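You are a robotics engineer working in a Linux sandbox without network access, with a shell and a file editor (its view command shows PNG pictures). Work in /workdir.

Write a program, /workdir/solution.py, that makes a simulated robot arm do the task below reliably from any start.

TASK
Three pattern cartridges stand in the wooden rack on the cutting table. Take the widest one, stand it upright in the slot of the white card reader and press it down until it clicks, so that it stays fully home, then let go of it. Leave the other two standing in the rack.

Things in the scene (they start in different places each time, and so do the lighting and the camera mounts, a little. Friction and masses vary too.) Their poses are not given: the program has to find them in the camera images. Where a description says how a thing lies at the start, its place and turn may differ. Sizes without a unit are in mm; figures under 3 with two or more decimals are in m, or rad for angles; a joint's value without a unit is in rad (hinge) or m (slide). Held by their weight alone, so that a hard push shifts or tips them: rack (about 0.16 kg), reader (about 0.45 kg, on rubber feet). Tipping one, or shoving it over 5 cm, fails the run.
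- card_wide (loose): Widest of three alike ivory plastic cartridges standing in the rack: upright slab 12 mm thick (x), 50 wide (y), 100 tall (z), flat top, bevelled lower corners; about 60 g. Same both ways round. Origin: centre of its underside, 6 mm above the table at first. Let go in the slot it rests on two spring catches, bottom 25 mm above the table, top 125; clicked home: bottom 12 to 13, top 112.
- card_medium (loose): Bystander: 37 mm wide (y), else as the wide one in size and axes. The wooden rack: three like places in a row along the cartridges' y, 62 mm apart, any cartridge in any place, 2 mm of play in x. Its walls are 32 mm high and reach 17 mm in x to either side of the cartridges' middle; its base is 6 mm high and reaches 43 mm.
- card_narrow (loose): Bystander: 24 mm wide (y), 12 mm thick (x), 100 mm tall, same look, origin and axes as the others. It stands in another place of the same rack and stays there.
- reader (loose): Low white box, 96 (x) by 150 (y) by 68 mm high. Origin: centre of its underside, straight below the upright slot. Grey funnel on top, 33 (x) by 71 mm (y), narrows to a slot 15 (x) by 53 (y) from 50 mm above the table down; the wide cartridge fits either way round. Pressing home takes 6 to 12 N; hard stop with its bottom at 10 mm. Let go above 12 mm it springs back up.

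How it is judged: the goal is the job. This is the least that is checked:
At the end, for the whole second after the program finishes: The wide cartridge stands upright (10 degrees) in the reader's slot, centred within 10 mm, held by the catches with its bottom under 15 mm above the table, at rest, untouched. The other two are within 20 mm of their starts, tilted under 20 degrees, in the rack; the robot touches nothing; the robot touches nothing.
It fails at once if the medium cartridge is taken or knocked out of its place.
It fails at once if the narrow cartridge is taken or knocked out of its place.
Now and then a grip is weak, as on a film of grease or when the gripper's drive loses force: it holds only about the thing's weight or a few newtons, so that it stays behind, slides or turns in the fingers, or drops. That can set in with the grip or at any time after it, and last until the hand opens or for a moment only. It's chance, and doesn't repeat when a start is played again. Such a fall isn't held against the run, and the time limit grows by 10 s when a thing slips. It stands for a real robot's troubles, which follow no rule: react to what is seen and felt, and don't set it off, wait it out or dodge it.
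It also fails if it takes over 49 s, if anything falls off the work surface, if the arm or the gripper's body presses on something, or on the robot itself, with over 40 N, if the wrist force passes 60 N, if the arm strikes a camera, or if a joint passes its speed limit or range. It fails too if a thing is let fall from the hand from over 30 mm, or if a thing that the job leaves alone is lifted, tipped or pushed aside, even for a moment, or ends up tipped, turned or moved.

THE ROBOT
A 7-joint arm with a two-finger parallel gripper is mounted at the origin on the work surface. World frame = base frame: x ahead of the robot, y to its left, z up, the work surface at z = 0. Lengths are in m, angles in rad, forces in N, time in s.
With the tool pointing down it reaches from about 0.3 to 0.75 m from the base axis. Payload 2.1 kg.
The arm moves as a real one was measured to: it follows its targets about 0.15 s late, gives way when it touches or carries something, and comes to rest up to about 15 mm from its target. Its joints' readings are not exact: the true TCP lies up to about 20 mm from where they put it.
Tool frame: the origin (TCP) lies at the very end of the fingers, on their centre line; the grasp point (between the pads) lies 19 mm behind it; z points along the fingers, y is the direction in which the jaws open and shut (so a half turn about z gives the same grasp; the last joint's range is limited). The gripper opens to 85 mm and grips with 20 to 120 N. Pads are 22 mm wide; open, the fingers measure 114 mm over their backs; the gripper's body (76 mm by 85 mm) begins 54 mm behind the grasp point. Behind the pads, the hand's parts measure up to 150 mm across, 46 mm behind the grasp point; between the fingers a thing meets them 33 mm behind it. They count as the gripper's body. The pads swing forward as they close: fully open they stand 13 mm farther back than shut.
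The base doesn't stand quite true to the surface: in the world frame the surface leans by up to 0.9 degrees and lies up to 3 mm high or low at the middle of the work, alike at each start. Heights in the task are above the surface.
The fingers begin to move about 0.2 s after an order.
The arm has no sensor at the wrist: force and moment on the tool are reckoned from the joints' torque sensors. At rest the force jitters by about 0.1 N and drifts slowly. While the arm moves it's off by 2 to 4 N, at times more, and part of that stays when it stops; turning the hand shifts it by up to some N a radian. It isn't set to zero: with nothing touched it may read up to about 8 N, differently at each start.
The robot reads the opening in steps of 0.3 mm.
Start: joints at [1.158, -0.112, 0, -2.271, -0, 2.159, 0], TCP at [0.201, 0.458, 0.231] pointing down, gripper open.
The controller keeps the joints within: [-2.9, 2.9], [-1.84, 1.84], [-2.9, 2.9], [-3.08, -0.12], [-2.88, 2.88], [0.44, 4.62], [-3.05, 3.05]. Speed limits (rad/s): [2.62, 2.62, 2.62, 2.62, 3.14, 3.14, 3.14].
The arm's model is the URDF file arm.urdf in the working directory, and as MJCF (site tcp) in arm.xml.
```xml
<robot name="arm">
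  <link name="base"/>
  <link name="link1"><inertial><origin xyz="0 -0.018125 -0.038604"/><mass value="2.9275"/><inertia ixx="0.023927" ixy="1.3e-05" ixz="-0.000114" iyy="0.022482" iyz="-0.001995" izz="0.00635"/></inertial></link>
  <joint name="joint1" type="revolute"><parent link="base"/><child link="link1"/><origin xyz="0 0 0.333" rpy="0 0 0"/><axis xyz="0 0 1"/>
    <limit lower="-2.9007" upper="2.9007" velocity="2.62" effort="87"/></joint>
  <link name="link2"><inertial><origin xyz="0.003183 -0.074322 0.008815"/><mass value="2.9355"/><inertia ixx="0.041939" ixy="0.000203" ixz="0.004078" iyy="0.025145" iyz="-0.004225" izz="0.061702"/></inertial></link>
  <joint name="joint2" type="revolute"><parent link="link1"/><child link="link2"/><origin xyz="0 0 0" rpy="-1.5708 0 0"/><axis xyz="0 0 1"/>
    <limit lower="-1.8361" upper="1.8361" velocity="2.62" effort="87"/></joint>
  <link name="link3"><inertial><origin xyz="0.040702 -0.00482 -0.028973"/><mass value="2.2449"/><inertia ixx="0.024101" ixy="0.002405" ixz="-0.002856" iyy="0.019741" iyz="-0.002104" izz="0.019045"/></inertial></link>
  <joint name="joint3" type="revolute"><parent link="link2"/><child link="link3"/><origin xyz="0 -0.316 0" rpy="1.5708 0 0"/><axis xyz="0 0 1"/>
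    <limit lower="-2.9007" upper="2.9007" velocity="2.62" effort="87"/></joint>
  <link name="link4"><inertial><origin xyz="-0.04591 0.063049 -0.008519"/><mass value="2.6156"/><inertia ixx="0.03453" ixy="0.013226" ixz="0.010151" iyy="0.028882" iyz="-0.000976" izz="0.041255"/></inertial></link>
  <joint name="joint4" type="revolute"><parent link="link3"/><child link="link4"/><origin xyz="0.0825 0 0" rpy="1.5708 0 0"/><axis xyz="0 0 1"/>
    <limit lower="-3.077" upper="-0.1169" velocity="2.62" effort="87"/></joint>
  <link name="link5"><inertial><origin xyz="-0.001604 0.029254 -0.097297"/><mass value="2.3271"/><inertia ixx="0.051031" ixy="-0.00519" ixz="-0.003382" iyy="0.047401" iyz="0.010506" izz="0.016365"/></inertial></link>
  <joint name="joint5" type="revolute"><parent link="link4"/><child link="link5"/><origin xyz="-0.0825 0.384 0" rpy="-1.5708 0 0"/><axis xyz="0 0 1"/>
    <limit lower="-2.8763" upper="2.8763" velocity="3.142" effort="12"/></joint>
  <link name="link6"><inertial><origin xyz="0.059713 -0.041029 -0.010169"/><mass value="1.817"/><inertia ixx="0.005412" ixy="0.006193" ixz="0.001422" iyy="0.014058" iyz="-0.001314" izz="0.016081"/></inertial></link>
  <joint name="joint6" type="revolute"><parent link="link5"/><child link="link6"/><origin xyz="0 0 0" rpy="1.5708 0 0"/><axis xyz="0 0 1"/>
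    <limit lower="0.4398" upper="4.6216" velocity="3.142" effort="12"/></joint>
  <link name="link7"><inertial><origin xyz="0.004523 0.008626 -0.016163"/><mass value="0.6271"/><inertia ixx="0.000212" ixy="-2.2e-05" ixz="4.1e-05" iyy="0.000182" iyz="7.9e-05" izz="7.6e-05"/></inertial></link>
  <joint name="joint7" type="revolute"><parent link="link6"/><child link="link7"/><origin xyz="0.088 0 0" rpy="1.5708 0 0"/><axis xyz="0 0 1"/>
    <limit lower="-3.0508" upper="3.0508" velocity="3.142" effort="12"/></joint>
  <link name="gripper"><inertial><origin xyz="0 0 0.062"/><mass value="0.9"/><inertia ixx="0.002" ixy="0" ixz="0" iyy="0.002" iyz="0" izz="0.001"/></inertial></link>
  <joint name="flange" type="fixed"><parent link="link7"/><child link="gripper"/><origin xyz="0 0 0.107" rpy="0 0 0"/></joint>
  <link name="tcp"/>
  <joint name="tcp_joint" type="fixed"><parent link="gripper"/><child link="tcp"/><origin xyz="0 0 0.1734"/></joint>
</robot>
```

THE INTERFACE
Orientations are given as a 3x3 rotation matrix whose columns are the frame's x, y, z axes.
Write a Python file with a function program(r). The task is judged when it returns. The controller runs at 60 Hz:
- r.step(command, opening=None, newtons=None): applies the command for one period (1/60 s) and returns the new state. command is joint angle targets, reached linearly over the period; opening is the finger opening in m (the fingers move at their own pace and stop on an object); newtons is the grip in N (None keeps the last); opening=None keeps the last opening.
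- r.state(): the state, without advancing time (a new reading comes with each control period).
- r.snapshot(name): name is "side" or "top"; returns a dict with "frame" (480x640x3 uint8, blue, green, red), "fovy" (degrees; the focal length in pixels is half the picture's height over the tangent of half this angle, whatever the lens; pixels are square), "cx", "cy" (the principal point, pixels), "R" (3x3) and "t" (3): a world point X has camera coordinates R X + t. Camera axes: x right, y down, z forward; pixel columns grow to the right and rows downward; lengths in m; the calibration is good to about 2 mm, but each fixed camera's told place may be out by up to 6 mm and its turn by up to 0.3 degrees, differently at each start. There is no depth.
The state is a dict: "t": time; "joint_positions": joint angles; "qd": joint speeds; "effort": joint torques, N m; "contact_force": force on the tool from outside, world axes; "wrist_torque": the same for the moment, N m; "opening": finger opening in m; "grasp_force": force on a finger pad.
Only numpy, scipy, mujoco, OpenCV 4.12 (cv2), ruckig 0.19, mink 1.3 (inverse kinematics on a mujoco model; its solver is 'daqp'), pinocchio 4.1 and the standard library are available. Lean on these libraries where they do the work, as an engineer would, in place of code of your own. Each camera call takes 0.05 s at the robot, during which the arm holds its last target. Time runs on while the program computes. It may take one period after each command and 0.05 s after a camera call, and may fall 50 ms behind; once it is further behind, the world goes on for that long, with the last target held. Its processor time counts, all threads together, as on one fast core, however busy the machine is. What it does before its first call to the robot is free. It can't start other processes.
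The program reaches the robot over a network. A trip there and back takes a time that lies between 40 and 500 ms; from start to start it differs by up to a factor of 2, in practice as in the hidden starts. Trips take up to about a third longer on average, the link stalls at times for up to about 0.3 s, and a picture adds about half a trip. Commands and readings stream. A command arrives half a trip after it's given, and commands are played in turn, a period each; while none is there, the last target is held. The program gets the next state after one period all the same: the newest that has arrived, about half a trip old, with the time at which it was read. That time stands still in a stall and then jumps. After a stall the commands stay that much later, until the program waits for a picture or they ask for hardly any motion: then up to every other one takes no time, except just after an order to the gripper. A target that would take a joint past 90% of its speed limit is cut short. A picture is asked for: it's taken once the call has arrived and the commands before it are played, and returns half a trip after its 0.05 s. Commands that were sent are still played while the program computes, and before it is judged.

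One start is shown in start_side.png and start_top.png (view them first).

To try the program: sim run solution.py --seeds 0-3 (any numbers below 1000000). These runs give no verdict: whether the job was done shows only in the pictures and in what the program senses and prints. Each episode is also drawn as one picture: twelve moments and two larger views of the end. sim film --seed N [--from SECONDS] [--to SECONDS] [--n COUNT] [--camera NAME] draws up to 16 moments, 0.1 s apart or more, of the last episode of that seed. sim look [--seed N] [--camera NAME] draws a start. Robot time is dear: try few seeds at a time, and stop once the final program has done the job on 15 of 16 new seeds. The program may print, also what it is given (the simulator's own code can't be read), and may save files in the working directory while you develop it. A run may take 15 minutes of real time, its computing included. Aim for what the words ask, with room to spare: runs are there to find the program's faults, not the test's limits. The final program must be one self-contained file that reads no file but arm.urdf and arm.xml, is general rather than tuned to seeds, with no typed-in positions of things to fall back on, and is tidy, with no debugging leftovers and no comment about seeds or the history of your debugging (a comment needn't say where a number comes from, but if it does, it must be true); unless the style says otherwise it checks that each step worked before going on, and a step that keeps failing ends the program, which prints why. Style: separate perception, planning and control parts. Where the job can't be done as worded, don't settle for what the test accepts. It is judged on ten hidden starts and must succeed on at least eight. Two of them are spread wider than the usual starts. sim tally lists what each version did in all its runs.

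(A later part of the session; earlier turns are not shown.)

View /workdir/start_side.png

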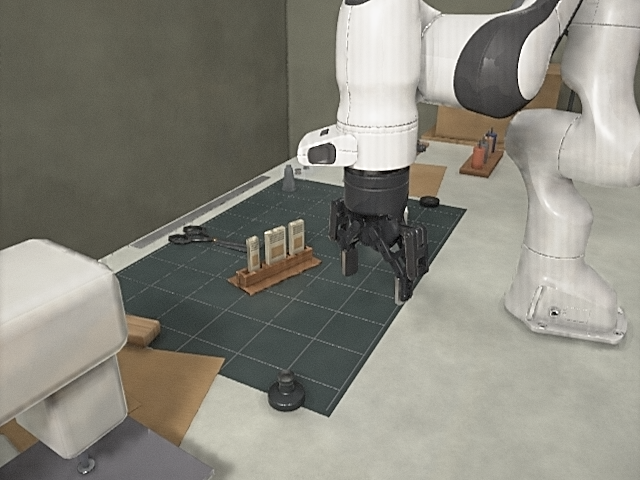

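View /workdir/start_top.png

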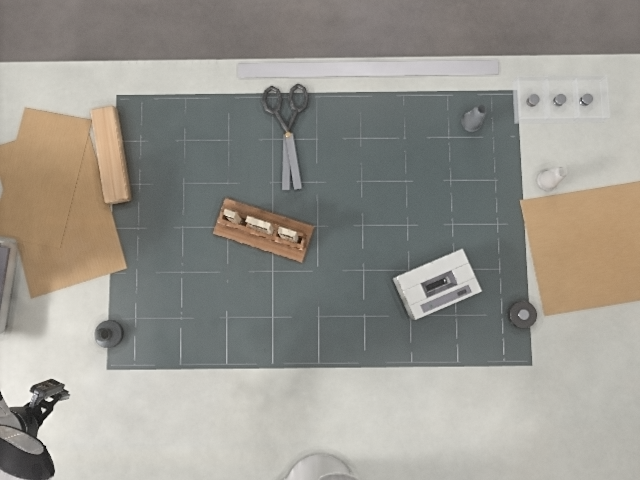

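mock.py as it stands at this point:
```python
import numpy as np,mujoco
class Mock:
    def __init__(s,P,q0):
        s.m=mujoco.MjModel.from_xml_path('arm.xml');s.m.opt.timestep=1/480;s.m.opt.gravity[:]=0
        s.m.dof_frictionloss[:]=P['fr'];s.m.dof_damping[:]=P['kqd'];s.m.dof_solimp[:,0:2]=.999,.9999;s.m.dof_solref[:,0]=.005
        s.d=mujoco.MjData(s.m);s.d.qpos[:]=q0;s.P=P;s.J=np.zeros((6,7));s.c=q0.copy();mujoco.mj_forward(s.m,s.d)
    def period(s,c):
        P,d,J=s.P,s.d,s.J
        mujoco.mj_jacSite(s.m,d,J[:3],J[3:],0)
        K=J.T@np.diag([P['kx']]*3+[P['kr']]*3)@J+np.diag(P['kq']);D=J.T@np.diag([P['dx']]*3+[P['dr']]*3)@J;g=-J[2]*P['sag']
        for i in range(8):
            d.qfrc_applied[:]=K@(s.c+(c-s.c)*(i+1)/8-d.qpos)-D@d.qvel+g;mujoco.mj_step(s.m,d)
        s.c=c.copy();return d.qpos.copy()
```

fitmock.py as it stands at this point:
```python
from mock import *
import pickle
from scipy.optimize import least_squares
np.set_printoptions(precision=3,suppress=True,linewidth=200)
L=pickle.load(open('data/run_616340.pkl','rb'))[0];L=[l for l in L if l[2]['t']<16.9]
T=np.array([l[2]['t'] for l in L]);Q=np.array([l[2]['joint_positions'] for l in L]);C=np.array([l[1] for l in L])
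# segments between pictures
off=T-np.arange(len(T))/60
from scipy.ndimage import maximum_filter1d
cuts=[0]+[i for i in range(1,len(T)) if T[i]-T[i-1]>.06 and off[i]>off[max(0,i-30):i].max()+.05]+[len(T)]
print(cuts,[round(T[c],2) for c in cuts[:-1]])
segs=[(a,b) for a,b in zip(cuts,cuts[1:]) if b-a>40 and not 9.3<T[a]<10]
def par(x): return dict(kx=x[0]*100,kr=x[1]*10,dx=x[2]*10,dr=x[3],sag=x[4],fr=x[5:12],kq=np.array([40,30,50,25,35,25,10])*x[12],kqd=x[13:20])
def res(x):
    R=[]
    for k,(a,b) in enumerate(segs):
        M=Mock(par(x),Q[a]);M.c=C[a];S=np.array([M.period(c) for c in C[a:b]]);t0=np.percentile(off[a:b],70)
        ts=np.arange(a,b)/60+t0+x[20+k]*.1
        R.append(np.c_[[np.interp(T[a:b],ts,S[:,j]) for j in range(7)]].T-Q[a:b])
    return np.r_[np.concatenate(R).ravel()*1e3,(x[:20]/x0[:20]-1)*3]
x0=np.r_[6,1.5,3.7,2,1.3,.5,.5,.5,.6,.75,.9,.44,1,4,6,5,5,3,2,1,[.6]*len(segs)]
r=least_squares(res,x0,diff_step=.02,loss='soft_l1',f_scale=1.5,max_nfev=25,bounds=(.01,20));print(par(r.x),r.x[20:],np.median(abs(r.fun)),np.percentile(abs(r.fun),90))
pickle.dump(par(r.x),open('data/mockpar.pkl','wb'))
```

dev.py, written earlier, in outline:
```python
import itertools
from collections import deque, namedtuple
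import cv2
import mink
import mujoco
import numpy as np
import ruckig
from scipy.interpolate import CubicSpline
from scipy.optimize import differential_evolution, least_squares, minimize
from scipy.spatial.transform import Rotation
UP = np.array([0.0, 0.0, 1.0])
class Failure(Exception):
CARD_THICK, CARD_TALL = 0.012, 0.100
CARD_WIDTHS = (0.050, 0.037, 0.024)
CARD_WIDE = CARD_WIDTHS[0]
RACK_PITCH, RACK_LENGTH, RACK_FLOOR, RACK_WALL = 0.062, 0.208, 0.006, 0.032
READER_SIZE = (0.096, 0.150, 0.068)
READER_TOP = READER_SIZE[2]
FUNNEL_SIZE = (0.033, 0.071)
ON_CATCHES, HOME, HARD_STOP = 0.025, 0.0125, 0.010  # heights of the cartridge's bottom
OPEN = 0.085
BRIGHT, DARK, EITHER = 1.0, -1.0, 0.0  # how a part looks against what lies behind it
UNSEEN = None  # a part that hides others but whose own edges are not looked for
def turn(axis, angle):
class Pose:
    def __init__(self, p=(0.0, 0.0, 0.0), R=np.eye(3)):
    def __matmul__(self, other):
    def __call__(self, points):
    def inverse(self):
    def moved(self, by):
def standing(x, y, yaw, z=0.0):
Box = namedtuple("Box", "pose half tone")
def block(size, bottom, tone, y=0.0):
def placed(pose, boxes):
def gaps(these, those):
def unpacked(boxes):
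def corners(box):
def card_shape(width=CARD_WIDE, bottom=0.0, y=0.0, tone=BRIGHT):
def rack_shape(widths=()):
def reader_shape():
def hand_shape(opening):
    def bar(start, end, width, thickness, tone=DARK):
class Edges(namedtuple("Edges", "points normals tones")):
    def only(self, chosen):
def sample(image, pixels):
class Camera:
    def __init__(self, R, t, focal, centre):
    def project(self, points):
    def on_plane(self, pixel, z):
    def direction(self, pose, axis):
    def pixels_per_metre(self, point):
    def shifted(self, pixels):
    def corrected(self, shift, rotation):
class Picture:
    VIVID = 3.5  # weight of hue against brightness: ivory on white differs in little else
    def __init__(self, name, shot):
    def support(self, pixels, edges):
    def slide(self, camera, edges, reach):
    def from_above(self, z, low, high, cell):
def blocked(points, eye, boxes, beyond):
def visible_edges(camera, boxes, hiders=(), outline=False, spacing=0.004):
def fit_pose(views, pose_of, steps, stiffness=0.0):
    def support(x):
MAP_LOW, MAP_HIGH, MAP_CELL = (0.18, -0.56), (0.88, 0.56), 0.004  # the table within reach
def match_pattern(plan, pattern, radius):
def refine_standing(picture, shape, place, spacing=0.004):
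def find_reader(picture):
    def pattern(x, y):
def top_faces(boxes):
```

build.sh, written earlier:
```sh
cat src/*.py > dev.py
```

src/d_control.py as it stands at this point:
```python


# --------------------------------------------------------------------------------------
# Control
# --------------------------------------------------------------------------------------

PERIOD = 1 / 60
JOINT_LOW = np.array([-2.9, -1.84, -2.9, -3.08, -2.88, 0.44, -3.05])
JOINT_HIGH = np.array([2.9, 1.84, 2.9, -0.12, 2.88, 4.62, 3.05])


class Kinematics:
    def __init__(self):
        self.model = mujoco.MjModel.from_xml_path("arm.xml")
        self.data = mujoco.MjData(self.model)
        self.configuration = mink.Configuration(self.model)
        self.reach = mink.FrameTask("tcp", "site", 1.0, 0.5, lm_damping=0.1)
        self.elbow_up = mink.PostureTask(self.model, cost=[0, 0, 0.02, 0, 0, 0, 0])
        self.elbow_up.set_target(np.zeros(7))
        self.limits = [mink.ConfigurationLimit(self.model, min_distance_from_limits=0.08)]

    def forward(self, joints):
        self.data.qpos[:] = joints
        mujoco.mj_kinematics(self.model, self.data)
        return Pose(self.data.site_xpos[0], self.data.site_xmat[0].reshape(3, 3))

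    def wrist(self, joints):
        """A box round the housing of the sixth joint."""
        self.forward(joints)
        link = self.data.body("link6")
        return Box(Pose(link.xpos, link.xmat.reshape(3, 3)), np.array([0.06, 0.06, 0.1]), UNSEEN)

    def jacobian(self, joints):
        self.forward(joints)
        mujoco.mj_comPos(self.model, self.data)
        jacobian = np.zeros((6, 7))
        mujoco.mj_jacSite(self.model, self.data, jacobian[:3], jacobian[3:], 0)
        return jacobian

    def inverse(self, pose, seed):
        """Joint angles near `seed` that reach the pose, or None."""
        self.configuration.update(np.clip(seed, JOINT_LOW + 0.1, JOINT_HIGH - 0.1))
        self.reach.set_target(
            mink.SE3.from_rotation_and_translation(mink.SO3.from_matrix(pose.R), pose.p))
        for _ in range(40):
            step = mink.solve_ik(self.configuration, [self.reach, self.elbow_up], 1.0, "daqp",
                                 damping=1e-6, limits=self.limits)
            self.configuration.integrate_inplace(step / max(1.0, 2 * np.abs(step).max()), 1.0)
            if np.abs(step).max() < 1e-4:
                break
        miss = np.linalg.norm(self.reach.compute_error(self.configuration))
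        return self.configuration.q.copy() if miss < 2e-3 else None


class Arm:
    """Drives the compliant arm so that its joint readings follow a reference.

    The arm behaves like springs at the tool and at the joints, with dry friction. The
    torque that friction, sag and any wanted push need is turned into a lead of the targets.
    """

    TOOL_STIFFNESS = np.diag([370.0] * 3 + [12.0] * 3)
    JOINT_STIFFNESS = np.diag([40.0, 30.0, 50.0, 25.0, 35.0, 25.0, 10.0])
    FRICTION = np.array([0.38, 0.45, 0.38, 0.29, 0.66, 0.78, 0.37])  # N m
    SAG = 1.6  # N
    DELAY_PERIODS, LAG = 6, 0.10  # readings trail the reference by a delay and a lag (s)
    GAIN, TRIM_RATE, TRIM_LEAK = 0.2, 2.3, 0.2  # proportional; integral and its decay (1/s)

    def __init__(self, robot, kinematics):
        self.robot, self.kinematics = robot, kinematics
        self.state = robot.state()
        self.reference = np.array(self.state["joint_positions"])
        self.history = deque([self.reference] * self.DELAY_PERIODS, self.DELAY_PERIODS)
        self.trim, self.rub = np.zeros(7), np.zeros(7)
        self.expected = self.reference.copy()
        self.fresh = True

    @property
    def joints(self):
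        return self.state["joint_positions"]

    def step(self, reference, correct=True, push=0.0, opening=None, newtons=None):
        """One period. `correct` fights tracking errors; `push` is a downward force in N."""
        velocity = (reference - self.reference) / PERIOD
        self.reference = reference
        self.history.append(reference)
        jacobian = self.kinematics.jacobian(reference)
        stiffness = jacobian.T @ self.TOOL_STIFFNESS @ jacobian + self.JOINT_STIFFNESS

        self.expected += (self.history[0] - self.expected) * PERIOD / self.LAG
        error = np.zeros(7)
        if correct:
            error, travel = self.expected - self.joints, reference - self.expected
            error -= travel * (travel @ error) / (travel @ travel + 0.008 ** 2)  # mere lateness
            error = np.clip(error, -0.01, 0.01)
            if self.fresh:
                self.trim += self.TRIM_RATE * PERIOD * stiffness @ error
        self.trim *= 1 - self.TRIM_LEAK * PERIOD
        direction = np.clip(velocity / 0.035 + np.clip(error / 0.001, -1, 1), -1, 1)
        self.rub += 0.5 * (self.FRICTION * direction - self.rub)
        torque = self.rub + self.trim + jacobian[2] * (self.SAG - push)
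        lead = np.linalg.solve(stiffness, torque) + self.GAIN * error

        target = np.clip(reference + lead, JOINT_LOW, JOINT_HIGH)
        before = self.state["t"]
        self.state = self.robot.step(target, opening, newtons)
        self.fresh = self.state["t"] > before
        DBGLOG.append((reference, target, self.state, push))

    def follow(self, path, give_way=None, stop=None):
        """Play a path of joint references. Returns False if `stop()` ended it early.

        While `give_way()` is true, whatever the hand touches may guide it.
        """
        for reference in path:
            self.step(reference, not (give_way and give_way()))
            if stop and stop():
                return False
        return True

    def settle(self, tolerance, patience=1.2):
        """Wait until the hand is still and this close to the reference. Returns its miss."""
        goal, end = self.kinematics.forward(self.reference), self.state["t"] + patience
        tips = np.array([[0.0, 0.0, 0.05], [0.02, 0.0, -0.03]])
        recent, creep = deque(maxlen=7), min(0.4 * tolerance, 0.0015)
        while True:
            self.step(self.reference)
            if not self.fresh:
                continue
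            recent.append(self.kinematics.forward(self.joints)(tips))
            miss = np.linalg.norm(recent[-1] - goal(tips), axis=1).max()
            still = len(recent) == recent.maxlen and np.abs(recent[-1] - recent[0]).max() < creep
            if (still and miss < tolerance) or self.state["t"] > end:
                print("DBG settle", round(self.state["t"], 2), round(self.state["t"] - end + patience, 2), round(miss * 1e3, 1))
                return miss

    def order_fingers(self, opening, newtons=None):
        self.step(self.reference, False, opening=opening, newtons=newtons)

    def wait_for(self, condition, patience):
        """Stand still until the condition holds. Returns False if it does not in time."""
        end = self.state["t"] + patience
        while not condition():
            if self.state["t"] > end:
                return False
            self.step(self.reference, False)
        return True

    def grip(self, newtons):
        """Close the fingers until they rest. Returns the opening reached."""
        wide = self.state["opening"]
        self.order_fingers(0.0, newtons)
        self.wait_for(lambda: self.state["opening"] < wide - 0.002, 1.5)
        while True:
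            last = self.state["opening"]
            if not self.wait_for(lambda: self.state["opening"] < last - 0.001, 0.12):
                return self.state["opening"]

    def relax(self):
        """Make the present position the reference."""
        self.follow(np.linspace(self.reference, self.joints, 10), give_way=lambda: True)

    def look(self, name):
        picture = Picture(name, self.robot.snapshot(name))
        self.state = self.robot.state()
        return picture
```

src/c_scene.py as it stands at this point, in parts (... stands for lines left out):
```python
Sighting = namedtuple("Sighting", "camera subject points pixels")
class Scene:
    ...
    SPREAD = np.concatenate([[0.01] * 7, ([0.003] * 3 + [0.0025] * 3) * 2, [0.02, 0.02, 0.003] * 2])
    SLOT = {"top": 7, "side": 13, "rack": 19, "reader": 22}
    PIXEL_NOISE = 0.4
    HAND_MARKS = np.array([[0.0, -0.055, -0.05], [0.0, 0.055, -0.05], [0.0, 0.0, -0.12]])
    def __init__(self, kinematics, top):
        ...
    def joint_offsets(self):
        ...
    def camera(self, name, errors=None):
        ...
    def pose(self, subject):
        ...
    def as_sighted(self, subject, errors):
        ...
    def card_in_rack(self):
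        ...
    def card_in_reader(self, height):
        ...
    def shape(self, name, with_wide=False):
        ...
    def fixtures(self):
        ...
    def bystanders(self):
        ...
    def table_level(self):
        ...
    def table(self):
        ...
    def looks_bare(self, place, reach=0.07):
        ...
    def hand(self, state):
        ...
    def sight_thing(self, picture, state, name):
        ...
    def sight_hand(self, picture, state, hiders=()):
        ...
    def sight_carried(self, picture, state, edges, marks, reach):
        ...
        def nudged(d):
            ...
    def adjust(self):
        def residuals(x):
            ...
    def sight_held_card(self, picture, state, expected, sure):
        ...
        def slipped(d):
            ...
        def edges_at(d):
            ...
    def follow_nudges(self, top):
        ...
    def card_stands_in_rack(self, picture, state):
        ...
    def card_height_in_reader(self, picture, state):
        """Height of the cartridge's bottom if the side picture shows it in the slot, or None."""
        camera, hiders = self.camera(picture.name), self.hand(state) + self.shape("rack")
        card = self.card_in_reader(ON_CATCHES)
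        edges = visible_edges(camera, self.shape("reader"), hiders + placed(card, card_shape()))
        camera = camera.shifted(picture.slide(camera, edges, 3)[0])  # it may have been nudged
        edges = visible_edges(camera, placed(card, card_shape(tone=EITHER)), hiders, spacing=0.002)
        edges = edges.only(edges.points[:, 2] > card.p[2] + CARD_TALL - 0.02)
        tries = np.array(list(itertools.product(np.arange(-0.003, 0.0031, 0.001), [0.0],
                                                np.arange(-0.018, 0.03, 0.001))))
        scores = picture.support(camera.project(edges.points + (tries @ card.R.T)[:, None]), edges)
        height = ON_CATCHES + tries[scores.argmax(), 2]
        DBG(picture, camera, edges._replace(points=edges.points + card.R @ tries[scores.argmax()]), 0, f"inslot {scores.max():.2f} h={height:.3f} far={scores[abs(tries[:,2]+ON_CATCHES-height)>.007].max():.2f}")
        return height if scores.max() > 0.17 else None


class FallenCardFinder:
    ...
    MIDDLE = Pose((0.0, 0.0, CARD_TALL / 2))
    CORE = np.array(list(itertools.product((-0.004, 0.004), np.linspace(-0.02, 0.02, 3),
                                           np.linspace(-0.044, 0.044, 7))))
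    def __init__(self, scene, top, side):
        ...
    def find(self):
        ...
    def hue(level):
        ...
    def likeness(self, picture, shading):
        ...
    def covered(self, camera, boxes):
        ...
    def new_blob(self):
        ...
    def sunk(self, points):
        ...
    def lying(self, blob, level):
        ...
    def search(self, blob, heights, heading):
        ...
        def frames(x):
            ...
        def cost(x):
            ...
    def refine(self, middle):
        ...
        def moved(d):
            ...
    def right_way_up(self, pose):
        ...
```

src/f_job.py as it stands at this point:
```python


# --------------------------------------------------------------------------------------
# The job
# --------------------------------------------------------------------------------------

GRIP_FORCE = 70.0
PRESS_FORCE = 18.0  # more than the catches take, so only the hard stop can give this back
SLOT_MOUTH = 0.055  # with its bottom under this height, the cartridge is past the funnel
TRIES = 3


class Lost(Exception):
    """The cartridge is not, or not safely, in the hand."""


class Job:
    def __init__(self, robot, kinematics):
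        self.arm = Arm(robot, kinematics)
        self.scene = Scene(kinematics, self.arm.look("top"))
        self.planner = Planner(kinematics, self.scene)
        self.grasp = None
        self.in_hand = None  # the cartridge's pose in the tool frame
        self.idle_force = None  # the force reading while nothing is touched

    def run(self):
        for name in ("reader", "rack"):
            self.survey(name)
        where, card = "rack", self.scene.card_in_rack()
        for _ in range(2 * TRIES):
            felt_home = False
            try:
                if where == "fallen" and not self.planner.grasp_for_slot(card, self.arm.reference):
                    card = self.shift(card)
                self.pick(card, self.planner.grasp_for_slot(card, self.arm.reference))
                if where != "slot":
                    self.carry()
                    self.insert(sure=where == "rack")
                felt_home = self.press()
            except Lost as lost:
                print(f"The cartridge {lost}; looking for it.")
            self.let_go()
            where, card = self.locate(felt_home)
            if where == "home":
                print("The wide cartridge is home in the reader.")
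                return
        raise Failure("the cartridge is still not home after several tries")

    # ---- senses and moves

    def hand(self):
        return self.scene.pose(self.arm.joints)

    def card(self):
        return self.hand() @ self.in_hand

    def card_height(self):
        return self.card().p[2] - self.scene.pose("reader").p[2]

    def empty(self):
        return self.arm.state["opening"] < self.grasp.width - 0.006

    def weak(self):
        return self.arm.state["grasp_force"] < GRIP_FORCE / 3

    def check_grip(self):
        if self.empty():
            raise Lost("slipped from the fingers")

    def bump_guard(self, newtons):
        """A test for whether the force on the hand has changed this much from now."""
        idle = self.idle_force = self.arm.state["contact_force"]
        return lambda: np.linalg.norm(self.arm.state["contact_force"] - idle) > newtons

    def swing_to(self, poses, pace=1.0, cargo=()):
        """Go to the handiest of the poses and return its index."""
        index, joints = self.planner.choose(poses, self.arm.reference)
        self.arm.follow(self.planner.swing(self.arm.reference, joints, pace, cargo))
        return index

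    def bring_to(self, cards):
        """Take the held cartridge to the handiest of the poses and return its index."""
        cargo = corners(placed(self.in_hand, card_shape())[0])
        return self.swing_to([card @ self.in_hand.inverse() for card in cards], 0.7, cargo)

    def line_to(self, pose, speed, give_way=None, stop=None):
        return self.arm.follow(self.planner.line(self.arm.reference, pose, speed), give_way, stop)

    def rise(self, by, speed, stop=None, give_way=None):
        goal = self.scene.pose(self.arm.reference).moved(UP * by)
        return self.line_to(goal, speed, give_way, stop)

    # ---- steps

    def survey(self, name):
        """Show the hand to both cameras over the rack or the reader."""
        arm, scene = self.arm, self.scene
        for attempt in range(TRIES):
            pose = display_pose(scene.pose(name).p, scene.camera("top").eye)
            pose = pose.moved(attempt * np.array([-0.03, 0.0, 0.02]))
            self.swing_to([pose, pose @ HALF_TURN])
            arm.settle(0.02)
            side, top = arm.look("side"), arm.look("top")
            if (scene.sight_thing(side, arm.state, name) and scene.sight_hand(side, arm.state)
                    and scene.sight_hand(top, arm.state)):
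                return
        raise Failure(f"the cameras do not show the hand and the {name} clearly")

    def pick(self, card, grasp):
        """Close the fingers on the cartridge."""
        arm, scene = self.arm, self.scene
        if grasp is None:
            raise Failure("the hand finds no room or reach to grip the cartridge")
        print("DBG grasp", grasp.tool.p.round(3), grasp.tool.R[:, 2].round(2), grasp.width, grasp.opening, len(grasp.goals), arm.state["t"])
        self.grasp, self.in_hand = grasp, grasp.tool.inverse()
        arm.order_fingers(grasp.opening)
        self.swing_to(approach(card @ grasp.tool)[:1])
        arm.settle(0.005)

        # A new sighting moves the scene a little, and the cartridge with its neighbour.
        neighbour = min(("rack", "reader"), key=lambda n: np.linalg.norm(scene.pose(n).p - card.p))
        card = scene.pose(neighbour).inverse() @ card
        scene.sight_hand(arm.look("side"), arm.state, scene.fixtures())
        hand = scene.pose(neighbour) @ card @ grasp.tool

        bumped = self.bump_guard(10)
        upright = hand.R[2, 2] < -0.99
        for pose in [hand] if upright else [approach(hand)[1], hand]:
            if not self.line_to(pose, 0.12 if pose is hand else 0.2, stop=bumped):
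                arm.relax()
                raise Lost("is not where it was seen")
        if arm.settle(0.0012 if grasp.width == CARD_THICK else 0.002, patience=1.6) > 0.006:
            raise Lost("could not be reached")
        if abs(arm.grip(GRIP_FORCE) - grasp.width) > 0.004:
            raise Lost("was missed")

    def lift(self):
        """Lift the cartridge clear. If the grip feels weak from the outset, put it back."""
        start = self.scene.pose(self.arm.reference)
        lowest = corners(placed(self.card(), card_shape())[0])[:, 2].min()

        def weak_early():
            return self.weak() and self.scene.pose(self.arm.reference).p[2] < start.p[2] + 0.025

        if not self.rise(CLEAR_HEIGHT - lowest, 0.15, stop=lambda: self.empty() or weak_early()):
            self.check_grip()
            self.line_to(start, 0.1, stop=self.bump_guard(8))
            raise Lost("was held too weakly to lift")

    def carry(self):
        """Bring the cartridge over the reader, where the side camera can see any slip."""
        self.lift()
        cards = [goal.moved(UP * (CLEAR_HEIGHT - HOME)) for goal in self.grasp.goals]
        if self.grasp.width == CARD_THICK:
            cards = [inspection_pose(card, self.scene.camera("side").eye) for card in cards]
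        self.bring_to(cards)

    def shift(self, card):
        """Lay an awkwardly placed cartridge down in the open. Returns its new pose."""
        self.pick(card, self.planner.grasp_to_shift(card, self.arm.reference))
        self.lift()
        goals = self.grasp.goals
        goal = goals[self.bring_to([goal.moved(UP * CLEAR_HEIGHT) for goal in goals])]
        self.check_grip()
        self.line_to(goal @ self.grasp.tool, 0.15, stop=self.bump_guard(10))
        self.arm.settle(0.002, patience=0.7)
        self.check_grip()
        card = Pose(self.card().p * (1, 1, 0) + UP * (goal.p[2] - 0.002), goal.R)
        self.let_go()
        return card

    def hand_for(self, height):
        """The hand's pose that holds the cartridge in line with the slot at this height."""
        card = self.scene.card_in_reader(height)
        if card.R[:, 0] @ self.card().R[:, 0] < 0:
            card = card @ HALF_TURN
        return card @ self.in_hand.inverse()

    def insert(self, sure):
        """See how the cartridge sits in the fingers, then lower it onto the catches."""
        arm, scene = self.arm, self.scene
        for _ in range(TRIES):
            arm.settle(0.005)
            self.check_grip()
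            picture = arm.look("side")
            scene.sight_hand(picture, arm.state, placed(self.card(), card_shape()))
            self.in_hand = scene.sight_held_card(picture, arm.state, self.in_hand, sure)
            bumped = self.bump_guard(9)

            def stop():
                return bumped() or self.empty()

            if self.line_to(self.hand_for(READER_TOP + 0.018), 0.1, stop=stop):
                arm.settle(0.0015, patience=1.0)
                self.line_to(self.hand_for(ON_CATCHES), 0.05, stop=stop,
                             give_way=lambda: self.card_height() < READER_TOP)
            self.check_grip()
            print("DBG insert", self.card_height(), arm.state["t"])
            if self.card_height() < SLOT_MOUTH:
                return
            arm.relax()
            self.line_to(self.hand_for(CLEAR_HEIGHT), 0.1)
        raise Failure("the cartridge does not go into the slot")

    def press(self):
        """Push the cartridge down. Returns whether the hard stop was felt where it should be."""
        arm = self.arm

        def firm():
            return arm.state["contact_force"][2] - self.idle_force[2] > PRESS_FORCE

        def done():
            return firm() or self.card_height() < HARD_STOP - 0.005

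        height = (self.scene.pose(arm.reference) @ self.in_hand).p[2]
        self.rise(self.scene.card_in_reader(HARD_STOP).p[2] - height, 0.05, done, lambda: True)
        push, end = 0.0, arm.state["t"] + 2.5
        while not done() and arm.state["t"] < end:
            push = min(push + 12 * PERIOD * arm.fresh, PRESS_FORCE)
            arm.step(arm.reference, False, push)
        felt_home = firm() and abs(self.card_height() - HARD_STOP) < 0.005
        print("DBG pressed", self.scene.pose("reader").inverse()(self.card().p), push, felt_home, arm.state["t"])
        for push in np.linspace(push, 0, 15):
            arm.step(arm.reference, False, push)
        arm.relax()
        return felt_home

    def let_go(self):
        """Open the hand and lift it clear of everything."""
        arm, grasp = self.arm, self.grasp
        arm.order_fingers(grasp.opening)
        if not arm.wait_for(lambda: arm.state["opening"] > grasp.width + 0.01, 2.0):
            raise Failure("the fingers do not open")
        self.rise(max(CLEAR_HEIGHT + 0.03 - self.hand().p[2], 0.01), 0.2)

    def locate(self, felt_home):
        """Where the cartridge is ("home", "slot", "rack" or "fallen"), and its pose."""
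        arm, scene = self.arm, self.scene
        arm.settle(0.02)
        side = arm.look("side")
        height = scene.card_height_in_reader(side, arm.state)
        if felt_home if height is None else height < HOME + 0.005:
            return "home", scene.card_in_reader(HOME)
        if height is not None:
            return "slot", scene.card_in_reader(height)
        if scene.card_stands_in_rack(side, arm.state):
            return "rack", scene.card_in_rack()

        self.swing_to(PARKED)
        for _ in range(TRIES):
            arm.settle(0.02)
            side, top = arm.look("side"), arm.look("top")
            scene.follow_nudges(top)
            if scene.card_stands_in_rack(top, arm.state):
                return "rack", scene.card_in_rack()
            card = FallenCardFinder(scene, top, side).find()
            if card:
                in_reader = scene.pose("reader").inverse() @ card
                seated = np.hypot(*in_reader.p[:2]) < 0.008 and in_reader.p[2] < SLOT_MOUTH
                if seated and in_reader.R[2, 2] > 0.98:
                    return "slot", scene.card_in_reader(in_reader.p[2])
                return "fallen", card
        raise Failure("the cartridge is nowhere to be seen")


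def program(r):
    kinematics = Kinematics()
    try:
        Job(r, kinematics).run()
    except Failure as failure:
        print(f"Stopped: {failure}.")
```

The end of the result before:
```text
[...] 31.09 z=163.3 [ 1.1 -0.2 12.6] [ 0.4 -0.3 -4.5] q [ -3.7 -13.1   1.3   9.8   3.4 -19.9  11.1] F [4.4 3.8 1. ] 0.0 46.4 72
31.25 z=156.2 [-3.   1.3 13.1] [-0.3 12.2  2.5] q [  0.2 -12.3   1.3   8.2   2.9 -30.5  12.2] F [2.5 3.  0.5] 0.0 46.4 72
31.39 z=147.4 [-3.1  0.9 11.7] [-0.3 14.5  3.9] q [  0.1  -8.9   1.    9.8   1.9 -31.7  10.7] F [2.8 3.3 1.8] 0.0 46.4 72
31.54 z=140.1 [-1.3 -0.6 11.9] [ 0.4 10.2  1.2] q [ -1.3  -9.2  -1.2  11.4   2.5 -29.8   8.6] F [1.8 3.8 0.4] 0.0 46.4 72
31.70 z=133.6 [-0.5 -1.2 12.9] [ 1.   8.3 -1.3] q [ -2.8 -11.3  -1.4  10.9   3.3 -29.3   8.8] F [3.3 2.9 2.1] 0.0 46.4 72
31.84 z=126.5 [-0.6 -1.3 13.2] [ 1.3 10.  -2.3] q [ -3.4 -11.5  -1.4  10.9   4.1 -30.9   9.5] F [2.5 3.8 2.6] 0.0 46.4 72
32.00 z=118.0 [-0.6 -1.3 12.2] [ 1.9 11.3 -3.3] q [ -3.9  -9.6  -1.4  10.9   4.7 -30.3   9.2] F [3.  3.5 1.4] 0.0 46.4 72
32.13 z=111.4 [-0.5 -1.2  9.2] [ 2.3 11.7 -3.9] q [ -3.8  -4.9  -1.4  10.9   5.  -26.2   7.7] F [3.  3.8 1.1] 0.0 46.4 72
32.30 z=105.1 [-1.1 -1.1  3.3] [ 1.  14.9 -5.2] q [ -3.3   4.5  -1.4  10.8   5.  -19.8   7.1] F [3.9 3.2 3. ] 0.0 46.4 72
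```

```bash
cd /workdir; cat > fitmock.py <<'E'
import os;os.environ['OMP_NUM_THREADS']=os.environ['OPENBLAS_NUM_THREADS']='1'
from mock import *
import pickle
from scipy.optimize import least_squares
from multiprocessing import Pool
np.set_printoptions(precision=2,suppress=True,linewidth=200)
def par(x): return dict(kx=x[0]*100,kr=x[1]*10,dx=x[2]*10,dr=x[3],sag=x[4],fr=x[5:12],kq=np.array([40,30,50,25,35,25,10])*x[12],kqd=x[13:20])
def fit(key):
    L,_,raw=pickle.load(open(f'data/run_{key}.pkl','rb'))
    T=np.array([l[2]['t'] for l in L]);Q=np.array([l[2]['joint_positions'] for l in L]);C=np.array([l[1] for l in L]);G=np.array([l[2]['grasp_force'] for l in L])
    off=T-np.arange(len(T))/60;segs=[]
    for a in sorted({int(np.searchsorted(T,s['t'])) for _,_,s in raw}):
        b=a+1
        while b<min(len(T),a+170) and T[b]-T[b-1]<.055 and G[b]<1 : b+=1
        if b-a>60: segs.append((a,b-8))
    def res(x):
        R=[]
        for k,(a,b) in enumerate(segs):
            M=Mock(par(x),Q[a]);M.c=C[a];S=np.array([M.period(c) for c in C[a:b]]);t0=np.median(off[a:b])
            ts=np.arange(a,b)/60+t0+x[20+k]*.1
            R.append(np.c_[[np.interp(T[a:b],ts,S[:,j]) for j in range(7)]].T-Q[a:b])
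        return np.r_[np.concatenate(R).ravel()*1e3,(x[:20]/x0[:20]-1)*3]
    x0=np.r_[6,1.5,3.7,2,2.5,.7,.8,.7,.7,1.1,1.3,.6,1.5,5,6,6,6,4,3,1,[1.]*len(segs)]
    r=least_squares(res,x0,diff_step=.02,loss='soft_l1',f_scale=1.,max_nfev=30,bounds=(.01,20));print(key,len(segs),r.x,np.median(abs(r.fun)),np.percentile(abs(r.fun),90))
    return par(r.x),r.x[20:].mean()*.1
with Pool(4) as p: pickle.dump(p.map(fit,['a024c3','8b7661','41ce79','d6cb9e']),open('data/mockpar2.pkl','wb'))
E
time python fitmock.py
```

```text
8b7661 4 [6.56 2.37 2.66 4.03 3.53 1.02 1.47 1.23 1.14 1.96 1.56 0.86 1.99 8.87 6.97 7.73 9.32 5.38 4.6  1.1  1.36 1.23 1.41 1.69] 1.7269922767403079 7.322395136377934
d6cb9e 4 [6.5  2.82 2.42 4.34 4.07 1.32 1.36 1.42 1.16 1.78 2.   0.86 2.07 8.57 6.06 2.53 9.16 6.34 4.57 1.35 1.68 1.51 1.59 1.67] 0.8432193923535984 6.117848188815807
a024c3 5 [6.37 2.74 2.84 2.31 2.78 0.96 0.85 0.88 0.73 3.39 1.21 0.65 1.18 5.82 7.61 6.23 4.41 4.63 3.88 1.71 1.08 1.3  1.31 1.24 1.3 ] 0.9093863419906839 4.348891354438323

real	1m2.023s
user	3m5.775s
sys	0m0.861s
```

```bash
cd /workdir; cat > tune.py <<'E'
import os;os.environ['OMP_NUM_THREADS']=os.environ['OPENBLAS_NUM_THREADS']='1'
from dev import *
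import dev,pickle
from mock import Mock
from multiprocessing import Pool
dev.print=lambda *a:None
PL_=pickle.load(open('data/mockpar2.pkl','rb'));print([round(p[1],3) for p in PL_])
A=pickle.load(open('data/mockpar.pkl','rb'))
class R:
    def __init__(s,P,q,dl): s.M=Mock(P,q);s.H=[q.copy()]*dl;s.t=0;s.dl=dl
    def state(s): return dict(t=s.t,joint_positions=s.H[-s.dl])
    def step(s,c,o=None,n=None): s.H.append(s.M.period(c));s.t+=1/60;return s.state()
K=Kinematics()
class S:
    joint_offsets=np.zeros(7)
    pose=staticmethod(K.forward)
PL=Planner(K,S);PL.clear=lambda b:True;cases=[]
for (x,y,yaw,tilt),P,dl in [((.45,.2,.1,0),PL_[0][0],9),((.65,-.2,.3,0),PL_[1][0],8),((.52,-.06,.1,0),PL_[3][0],11),((.4,-.25,-.3,0),A,10),((.52,.2,-.3,-.78),PL_[1][0],10),((.5,.1,0,0),PL_[1][0],11)]:
    g=Pose((x,y,0),turn(UP,yaw)@turn((0,1,0),tilt)@DOWN)
    q0=PL.choose([display_pose(g.p,[.38,0,1.17])],np.zeros(7))[1];q1=PL.choose([g.moved(UP*.2),g.moved(UP*.2)@HALF_TURN],q0)[1]
    p1=PL.swing(q0,q1);p2=PL.line(p1[-1],g.moved(UP*.14),.1);p3=PL.line(p2[-1],g.moved(UP*.085),.05);p4=PL.line(p3[-1],g.moved(UP*.18),.12)
    cases.append((P,dl,g,q0,p1,p2,p3,p4))
F0=Arm.FRICTION.copy()
class Arm2(Arm):
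    def step(self, reference, correct=True, push=0.0):
        D=self.D
        velocity = (reference - self.reference) / PERIOD
        self.reference = reference
        self.history.append(reference)
        jacobian = self.kinematics.jacobian(reference)
        stiffness = jacobian.T @ np.diag([D['kx']]*3+[D['kr']]*3) @ jacobian + self.JOINT_STIFFNESS
        self.expected += (self.history[0] - self.expected) * PERIOD / D['lag']
        error, travel = self.expected - self.joints, reference - self.expected
        error -= travel * (travel @ error) / (travel @ travel + D['late'] ** 2)
        error = np.clip(error, -D['clip'], D['clip'])
        self.trim += D['rate'] * PERIOD * stiffness @ error
        self.trim *= 1 - D['leak'] * PERIOD
        direction = np.clip(velocity / D['v0'] + np.clip(error / D['e0'], -1, 1), -1, 1)
        self.rub += 0.5 * (F0*D['fs']*np.array([D['f1'],D['f2'],D['f1'],D['f4'],1,D['f6'],1]) * direction - self.rub)
        torque = self.rub + self.trim + jacobian[2] * (D['sag'] - push)
        lead = np.linalg.solve(stiffness, torque) + D['gain'] * error
        self.state = self.robot.step(reference+lead)
    def hold(s,t):
        for _ in range(int(t*60)): s.step(s.reference)
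def ev(D,v=False):
    Arm2.D=D;cost=0;Arm2.DELAY_PERIODS=int(round(D['delay']))
    for P,dl,g,q0,p1,p2,p3,p4 in cases:
        r=R(P,q0,dl);a=Arm2(r,K);out=[]
        def err(n,dims,goal): return np.array([np.linalg.norm((K.forward(q)((0,0,.04))-goal((0,0,.04)))[:dims]) for q in r.H[-n:]])*1e3
        a.follow(p1);a.hold(.8);out.append(err(12,3,K.forward(p1[-1])).mean()*.5)
        a.follow(p2);out.append(err(len(p2),2,g).max()*.3);a.hold(1.2);out.append(err(40,3,K.forward(p2[-1])).mean()*2)
        a.follow(p3);a.hold(.2);out.append(err(len(p3)+12,2,g).max()*.7);a.hold(.8);out.append(err(25,3,K.forward(p3[-1])).mean())
        a.follow(p4);out.append(err(len(p4),2,g).max()*.5)
        cost+=sum(out)
        if v:print(np.round(out,1))
    return cost
D=dict(fs=1.,f1=1.,f2=1.,f4=1.,f6=1.,kx=370.,kr=12.,sag=1.6,lag=.1,delay=6,rate=2.3,leak=.2,gain=.2,late=.008,v0=.035,e0=.001,clip=.01)
print(ev(D,1));rng=np.random.default_rng(0);keys=list(D);mu=np.log([D[k] for k in keys]);sd=np.array([.2]*10+[.6]*7)
with Pool(4) as p:
    for it in range(16):
        X=mu+sd*rng.normal(size=(48,len(mu)));c=np.array(p.map(ev,[dict(zip(keys,np.exp(x))) for x in X]));e=X[c.argsort()[:10]];mu=e.mean(0);sd=.65*sd+.35*e.std(0)
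D=dict(zip(keys,map(float,np.exp(mu).round(4))));print(D,ev(D,1))
E
time python tune.py
cat > t10.py <<'E'
from dev import *
import dev,pickle,sys,glob
K=Kinematics();dev.print=lambda *a:None
for f in sorted(glob.glob('data/run_*.pkl')):
    raw=pickle.load(open(f,'rb'))[2];P=[(Picture(n,x),s) for n,x,s in raw];S=Scene(K,P[0][0])
    for i,n in ((1,'reader'),(3,'rack')):
        S.sight_thing(*P[i],n);S.sight_hand(*P[i]);S.sight_hand(*P[i+1])
    out=[]
    for p,s in (P[1],P[3],P[5],P[-1]):
        c=S.camera('side');rd=S.pose('reader')
        body=rd([(0,y,z) for y in np.linspace(-.018,.018,7) for z in np.linspace(.07,.085,5)])
        lid=rd([(x,y,.068) for x in (-.03,.03) for y in np.linspace(-.06,.06,9)])
        yl=lambda X:np.median(sample(p.level,c.project(X)[None])[0]@(-1,.5,.5))
        out.append(round(float(yl(body)-yl(lid)),2))
    print(f,out)
E
python t10.py
```

```text
[np.float64(0.125), np.float64(0.142), np.float64(0.155), np.float64(0.161)]
[3.6 1.9 0.7 1.2 0.4 1.4]
[1.7 0.4 1.1 0.5 0.4 0.4]
[1.  0.3 1.1 0.7 0.9 0.5]
[0.4 0.5 1.1 1.1 0.5 1.1]
[1.  0.8 2.9 3.1 1.3 2.3]
[1.  0.5 0.6 1.1 0.6 0.8]
38.884177212373174
[1.3 0.6 1.5 0.6 0.5 1.8]
[1.3 0.3 0.9 0.2 0.3 0.4]
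[0.5 0.3 1.4 0.4 0.4 0.6]
[0.5 0.7 0.8 0.8 0.4 1.4]
[0.8 1.  1.5 2.  0.9 2. ]
[0.4 0.2 0.8 0.4 0.4 0.7]
{'fs': 1.1737, 'f1': 0.801, 'f2': 1.2081, 'f4': 1.2024, 'f6': 0.93, 'kx': 342.1635, 'kr': 13.9003, 'sag': 1.5768, 'lag': 0.1051, 'delay': 6.628, 'rate': 1.2429, 'leak': 0.4536, 'gain': 0.1255, 'late': 0.0053, 'v0': 0.0184, 'e0': 0.0001, 'clip': 0.0456} 28.979226529626835
data/run_1961d3.pkl [-0.01, -0.0, 0.0, 0.11]
data/run_41ce79.pkl [-0.0, -0.0, -0.0, 0.13]
data/run_616340.pkl [-0.01, -0.01, -0.01, 0.1]
data/run_75db1e.pkl [-0.02, -0.02, -0.02, 0.11]
data/run_7c337b.pkl [-0.01, -0.02, -0.01, 0.08]
data/run_8b7661.pkl [-0.0, -0.01, -0.0, 0.11]
data/run_a024c3.pkl [-0.01, -0.0, 0.01, 0.08]
data/run_a65ec8.pkl [-0.01, -0.01, -0.01, 0.1]
data/run_a83ccd.pkl [-0.0, -0.0, -0.0, 0.13]
data/run_babca7.pkl [-0.01, -0.02, -0.02, -0.02]
data/run_c89af4.pkl [-0.03, -0.02, -0.03, -0.02]
data/run_cf43b4.pkl [-0.01, -0.01, -0.01, -0.01]
data/run_d6cb9e.pkl [-0.01, -0.01, -0.01, 0.11]

real	2m10.614s
user	8m5.910s
sys	0m0.617s
```

```bash
cd /workdir; cat > ed.py <<'E'
def edit(f,*pairs):
    s=open(f).read()
    for a,b in pairs:
        assert a in s,(f,a)
        s=s.replace(a,b)
    open(f,'w').write(s)
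E
python - <<'E'
from ed import edit
edit('src/d_control.py',("[370.0] * 3 + [12.0] * 3","[345.0] * 3 + [14.0] * 3"),("[0.38, 0.45, 0.38, 0.29, 0.66, 0.78, 0.37]","[0.36, 0.60, 0.36, 0.40, 0.75, 0.84, 0.42]"),
("= 6, 0.10","= 7, 0.10"),("0.2, 2.3, 0.2","0.13, 1.3, 0.35"),("0.008 ** 2","0.0055 ** 2"),("velocity / 0.035","velocity / 0.02"),("error / 0.001","error / 0.0003"),("np.clip(error, -0.01, 0.01)","np.clip(error, -0.02, 0.02)"))
edit('src/c_scene.py',('''        card = self.card_in_reader(ON_CATCHES)
''','''        card, reader = self.card_in_reader(ON_CATCHES), self.pose("reader")

        def yellowness(xs, ys, zs):
            pixels = camera.project(reader(list(itertools.product(xs, ys, zs))))
            return np.median(sample(picture.level, pixels[None])[0] @ (-1.0, 0.5, 0.5))

        over_slot = yellowness([0.0], np.linspace(-0.018, 0.018, 7), np.linspace(0.07, 0.085, 5))
        if over_slot < yellowness([-0.03, 0.03], np.linspace(-0.06, 0.06, 9), [READER_TOP]) + 0.04:
            return None
'''),("return height if scores.max() > 0.17 else None","return height if scores.max() > 0.2 else None"))
edit('src/f_job.py',("        if abs(arm.grip(","        DBGMISS(self, hand)\n        if abs(arm.grip("))
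E
cat >> src/z_dbg.py <<'E'
def DBGMISS(job,hand): print("DBG miss",(hand.inverse()(job.hand().p)*1e3).round(1))
E
sh build.sh; sim run dev.py --seeds 14-19 > o.txt; grep -v "DBG r\|ERR\|grasp\|drawn" o.txt | sed 's/^ *DBG //' | tr '\n' '|' | sed 's/|seed/\n\nseed/g'
```

```text
seed 14: ran (22.07 s, 0.47 s of it while the program computed)|  peaks (forces smoothed over 0.04 s; joint_speed as a share of its limit): {'wrist_N': 14.07, 'joint_speed': 0.61}|  printed:|settle 1.97 0.74 3.4|side reader 0.60 [-1.5 -0.7]|side hand 0.47 [3.2 2.5] -0.031|top hand 0.42 [-5.7  2.2] 0.008|settle 4.4 0.76 4.0|side rack 0.34 [0.3 0.8]|side hand 0.34 [0.4 1.8] 0.022|top hand 0.26 [ 1.6 -1.3] 0.027|settle 6.41 0.72 3.8|side hand 0.34 [-0.7  1. ] 0.004|settle 9.03 1.62 1.7|miss [ 0.6 -1.3 -0.8]|settle 13.12 0.53 3.7|side hand 0.42 [-0.4  0.9] 0.015|side held 0.43 [-0.001  0.     0.106]|side hand 0.46 [ 1.8 -0.4] -0.035|settle 14.99 0.72 1.0|insert 0.03633985649110802 16.4833|pressed [-0.0013353   0.00157346  0.01083059] 9.2 True 17.9|settle 20.31 0.73 8.2|side inslot 0.44 h=0.013 far=0.27|    The wide cartridge is home in the reader.|side rackmoved 0.37 [-0.5  0. ]|    readermoved 0.56 [-0.2  0. ]|    KEY 374edd 20.75

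seed 15: ran (23.94 s, 0.45 s of it while the program computed)|  peaks (forces smoothed over 0.04 s; joint_speed as a share of its limit): {'wrist_N': 10.68, 'joint_speed': 0.64}|  printed:|settle 2.77 0.8 6.6|side reader 0.52 [1.6 0.9]|side hand 0.38 [-1.8  3.9] 0.008|top hand 0.28 [-2.6  1.6] 0.020|settle 5.62 1.11 4.8|side rack 0.41 [-2.   3.2]|side hand 0.44 [ 1.5 -0.1] -0.027|top hand 0.37 [-1.6  1. ] -0.003|settle 7.8 0.78 4.9|side hand 0.41 [-0.  -1.3] -0.018|settle 10.74 1.61 2.7|miss [ 0.4 -2.3 -1.1]|settle 15.26 0.83 1.1|side hand 0.34 [ 0.8 -0. ] 0.001|side held 0.48 [-0.     0.006  0.033]|side hand 0.49 [ 0.3 -2. ] -0.007|settle 17.38 0.96 1.0|insert 0.029658611375126497 18.8917|pressed [-0.00153424 -0.00102484  0.00679363] 8.400000000000002 True 20.175|settle 22.3 0.53 7.1|side inslot 0.42 h=0.013 far=0.21|    The wide cartridge is home in the reader.|side rackmoved 0.44 [-1.4  0.5]|    readermoved 0.44 [-0.6  0.2]|    KEY bff74c 22.6083

seed 16: ran (22.32 s, 0.47 s of it while the program computed)|  peaks (forces smoothed over 0.04 s; joint_speed as a share of its limit): {'wrist_N': 16.17, 'joint_speed': 0.7}|  printed:|settle 2.12 0.9 3.3|side reader 0.60 [-3.7 -0.6]|side hand 0.45 [5.3 1.4] -0.030|top hand 0.43 [-2.2  1.7] 0.009|settle 4.26 0.37 18.4|side rack 0.39 [-0.3 -0.3]|side hand 0.43 [-5.2 -1. ] 0.005|top hand 0.28 [2.3 1.6] 0.029|settle 6.21 0.67 3.2|side hand 0.49 [ 0.9 -0.5] -0.001|settle 8.99 1.77 2.4|miss [ 0.8 -1.7  1.1]|settle 13.22 0.74 3.1|side hand 0.38 [0.2 0.7] 0.006|side held 0.35 [ 0.     0.002 -0.042]|side hand 0.37 [ 0.2 -1.6] 0.018|settle 15.16 0.69 0.9|insert 0.038754938537289174 16.65|pressed [-0.00182565  0.00029615  0.00679545] 11.99999999999999 True 18.2083|settle 20.53 0.53 6.2|side inslot 0.43 h=0.011 far=0.30|    The wide cartridge is home in the reader.|side rackmoved 0.43 [-1.1 -0.1]|    readermoved 0.53 [-0.2  0.1]|    KEY b2aeec 21.0

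seed 17: ran (21.12 s, 0.42 s of it while the program computed)|  peaks (forces smoothed over 0.04 s; joint_speed as a share of its limit): {'wrist_N': 13.54, 'joint_speed': 0.7}|  printed:|settle 2.74 0.81 5.2|side reader 0.55 [-1.2 -3.5]|side hand 0.46 [-0.9  1.7] 0.013|top hand 0.25 [-6.5  2.1] -0.000|settle 5.49 1.1 5.4|side rack 0.43 [-0.7  2. ]|side hand 0.45 [1.7 1.4] -0.026|top hand 0.40 [-0.1  0.7] 0.009|settle 7.66 0.86 4.3|side hand 0.37 [1.3 1.2] -0.006|settle 9.11 0.32 0.4|miss [0.3 0.2 0.2]|settle 13.11 0.63 3.6|side hand 0.42 [-0.  -0.1] -0.000|side held 0.28 [ 0.001  0.002 -0.043]|side hand 0.29 [ 0.8 -1.6] -0.003|settle 14.38 0.14 0.7|insert 0.03346998813499802 15.875|pressed [-0.00109938  0.00037859  0.00914162] 9.599999999999998 True 17.275|settle 19.52 0.61 8.3|side inslot 0.44 h=0.012 far=0.21|    The wide cartridge is home in the reader.|side rackmoved 0.46 [-1.2 -0.1]|    readermoved 0.5 [-0.2 -0.1]|    KEY 021ba4 19.8

seed 18: ran (22.45 s, 0.38 s of it while the program computed)|  peaks (forces smoothed over 0.04 s; joint_speed as a share of its limit): {'wrist_N': 21.6, 'joint_speed': 0.66}|  printed:|settle 2.02 0.76 2.8|side reader 0.52 [-0.5  2.7]|side hand 0.32 [2.6 3.7] -0.019|top hand 0.39 [-3.4  1.8] 0.009|settle 4.72 0.94 4.1|side rack 0.37 [-0.2  0.1]|side hand 0.40 [-1.9  1.2] 0.012|top hand 0.23 [-0.6 -0.5] 0.023|settle 6.74 0.48 4.1|side hand 0.39 [ 0.5 -2. ] -0.000|settle 8.54 0.73 0.7|miss [ 0.2 -0.6 -0.2]|settle 12.99 0.73 3.4|side hand 0.34 [-0.7  1.6] 0.023|side held 0.44 [-0.001  0.006  0.015]|side hand 0.44 [ 0.1 -2.8] -0.013|settle 15.07 0.92 1.1|insert 0.036092407028777425 16.55|pressed [-0.00234902 -0.0005881   0.00606546] 15.199999999999978 True 18.4083|settle 20.77 0.65 8.3|side inslot 0.45 h=0.012 far=0.28|    The wide cartridge is home in the reader.|side rackmoved 0.39 [-0.4  0.2]|    readermoved 0.49 [-0.1  0.2]|    KEY 5b42f3 21.125

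seed 19: ran (23.52 s, 0.42 s of it while the program computed)|  peaks (forces smoothed over 0.04 s; joint_speed as a share of its limit): {'wrist_N': 15.09, 'joint_speed': 0.61}|  printed:|settle 2.0 0.76 2.6|side reader 0.57 [-0.5 -0.5]|side hand 0.45 [1.7 1.7] -0.027|top hand 0.41 [-3.2  1.8] 0.010|settle 5.15 1.21 6.5|side rack 0.41 [ 1.1 -1.2]|side hand 0.43 [-3.2  0.7] 0.010|top hand 0.25 [-1.   0.4] 0.009|settle 7.41 0.73 3.0|side hand 0.47 [0.1 0.5] 0.000|settle 10.05 1.6 1.5|miss [ 0.2 -1.1  0.8]|settle 14.07 0.27 2.0|side hand 0.44 [-0.2  0.5] 0.004|side held 0.44 [ 0.001  0.008 -0.046]|side hand 0.48 [ 0.7 -0.5] 0.014|settle 16.31 1.01 3.5|insert 0.03751057223383443 17.8|pressed [-0.0017494  -0.00060393  0.00939904] 10.199999999999996 True 19.2333|settle 21.78 0.82 8.6|side inslot 0.47 h=0.012 far=0.23|    The wide cartridge is home in the reader.|side rackmoved 0.34 [-0.8 -0.1]|    readermoved 0.51 [-0.2  0. ]|    KEY 343934 22.2|6 run|
```

```bash
cd /workdir; cat > t11.py <<'E'
import sys,pickle
from dev import *
np.set_printoptions(precision=1,suppress=True,linewidth=200)
K=Kinematics()
for key in sys.argv[1:]:
    L=pickle.load(open(f'data/run_{key}.pkl','rb'))[0]
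    i0=next(i for i,l in enumerate(L) if l[2]['grasp_force']>40);P0=K.forward(L[i0][0]);rad=P0.p*(1,1,0)/np.hypot(*P0.p[:2]);print(key,P0.p*1e3)
    ref=np.array([l[0] for l in L[i0-200:i0+80]]);zs=np.array([K.forward(q).p[2] for q in ref])
    for i in list(range(i0-190,i0-40,15))+list(range(i0,i0+50,5)):
        q=L[i][2]['joint_positions'];M=K.forward(q);j=np.abs(zs-M.p[2]).argmin()
        print(f"  {i-i0} dz={(M.p[2]-P0.p[2])*1e3:.1f} rad={(M((0,0,.05))-P0((0,0,.05)))@rad*1e3:.1f}",((q-ref[j])*1e3)[[1,3,5]])
E
python t11.py bff74c b2aeec 021ba4
```

```text
bff74c [626.6 223.   77.3]
  -190 dz=70.9 rad=-2.2 [-6.  -8.4  4.2]
  -175 dz=62.9 rad=-3.6 [ -8.2 -12.8   4.8]
  -160 dz=29.1 rad=-3.2 [-6. -9.  0.]
  -145 dz=20.4 rad=-2.7 [-5.9 -8.4  0.6]
  -130 dz=-4.0 rad=-2.2 [ 4.  -3.7  3. ]
  -115 dz=-2.6 rad=-0.2 [ 4.  -0.9  4.5]
  -100 dz=2.5 rad=4.5 [4.6 6.1 8.4]
  -85 dz=3.3 rad=4.7 [4.8 6.  9.2]
  -70 dz=2.4 rad=2.6 [3.3 5.1 2.9]
  -55 dz=1.1 rad=0.9 [1.3 2.4 0. ]
  0 dz=-2.0 rad=-3.0 [-0.2 -4.8 -1.6]
  5 dz=-1.8 rad=-2.8 [-0.3 -4.4 -1.6]
  10 dz=-1.8 rad=-2.8 [-0.3 -4.4 -1.6]
  15 dz=-1.8 rad=-2.8 [-0.3 -4.4 -1.6]
  20 dz=-1.8 rad=-2.8 [-0.3 -4.4 -1.6]
  25 dz=-1.2 rad=-2.0 [-0.4 -3.1 -1.6]
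  30 dz=1.6 rad=0.7 [1.  1.9 0.2]
  35 dz=8.5 rad=2.9 [6.2 7.8 2.3]
  40 dz=18.3 rad=4.2 [ 7.3 12.4  0.4]
  45 dz=32.6 rad=5.3 [10.  14.2  3.6]
b2aeec [464.  -87.2  79.7]
  -190 dz=65.4 rad=0.5 [-1.7 -6.5 12.7]
  -175 dz=54.2 rad=-4.3 [-6.1 -5.9 -5.7]
  -160 dz=20.9 rad=-6.0 [-11.4 -10.6  -8.6]
  -145 dz=-2.6 rad=-3.3 [ 2.2 -4.5  0.4]
  -130 dz=-1.7 rad=2.5 [8.9 5.5 5.6]
  -115 dz=3.1 rad=5.7 [ 8.2  7.9 10.3]
  -100 dz=2.1 rad=3.3 [5.5 5.4 5.1]
  -85 dz=1.0 rad=1.6 [2.9 2.8 2.2]
  -70 dz=-1.4 rad=-2.5 [ 0.  -3.6 -0.7]
  -55 dz=-1.4 rad=-2.4 [ 0.  -3.5 -0.8]
  0 dz=-0.8 rad=-1.6 [-0.2 -2.3 -0.7]
  5 dz=-0.7 rad=-1.5 [-0.2 -2.1 -0.8]
  10 dz=-0.7 rad=-1.5 [-0.2 -2.1 -0.8]
  15 dz=-0.7 rad=-1.5 [-0.2 -2.1 -0.8]
  20 dz=-0.5 rad=-1.1 [-0.2 -1.5 -0.8]
  25 dz=0.9 rad=0.9 [1.6 1.5 1.4]
  30 dz=4.5 rad=2.6 [5.1 6.8 0.1]
  35 dz=12.2 rad=4.0 [ 9.8 12.8 -2.3]
  40 dz=23.8 rad=5.1 [14.1 16.8 -2.3]
  45 dz=38.0 rad=5.8 [13.8 16.   1.1]
021ba4 [597.2 165.   79.1]
  -190 dz=100.0 rad=-16.3 [ 221.6  305.8 -444.8]
  -175 dz=61.3 rad=-8.6 [  92.6  164.9 -218.2]
  -160 dz=68.3 rad=-4.9 [-53.8 -96.3 151. ]
  -145 dz=69.5 rad=-6.9 [ -78.6 -136.8  196.2]
  -130 dz=66.4 rad=-5.8 [-11.9 -19.3  12.6]
  -115 dz=69.0 rad=-0.9 [ -70.8 -129.4  208.5]
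  -100 dz=63.2 rad=-3.2 [-1.9 -2.3 -1.7]
  -85 dz=38.6 rad=-4.8 [-4.7 -4.7 -7.3]
  -70 dz=9.6 rad=-2.4 [-2.6 -0.4 -8.7]
  -55 dz=-0.3 rad=-0.4 [ 1.1  1.3 -2.5]
  0 dz=-0.0 rad=0.6 [1.1 1.4 0.6]
  5 dz=0.5 rad=1.1 [1.4 1.9 1.5]
  10 dz=0.5 rad=1.1 [1.4 1.9 1.5]
  15 dz=0.5 rad=1.1 [1.4 1.9 1.5]
  20 dz=0.5 rad=1.1 [1.6 1.9 1.6]
  25 dz=1.1 rad=1.4 [1.8 1.8 3. ]
  30 dz=3.7 rad=2.7 [1.9 2.  6.8]
  35 dz=11.9 rad=3.8 [6.2 5.9 8.3]
  40 dz=24.3 rad=4.9 [ 8.3 10.6  6.7]
  45 dz=37.8 rad=5.8 [ 9.5 12.6  5.9]
```

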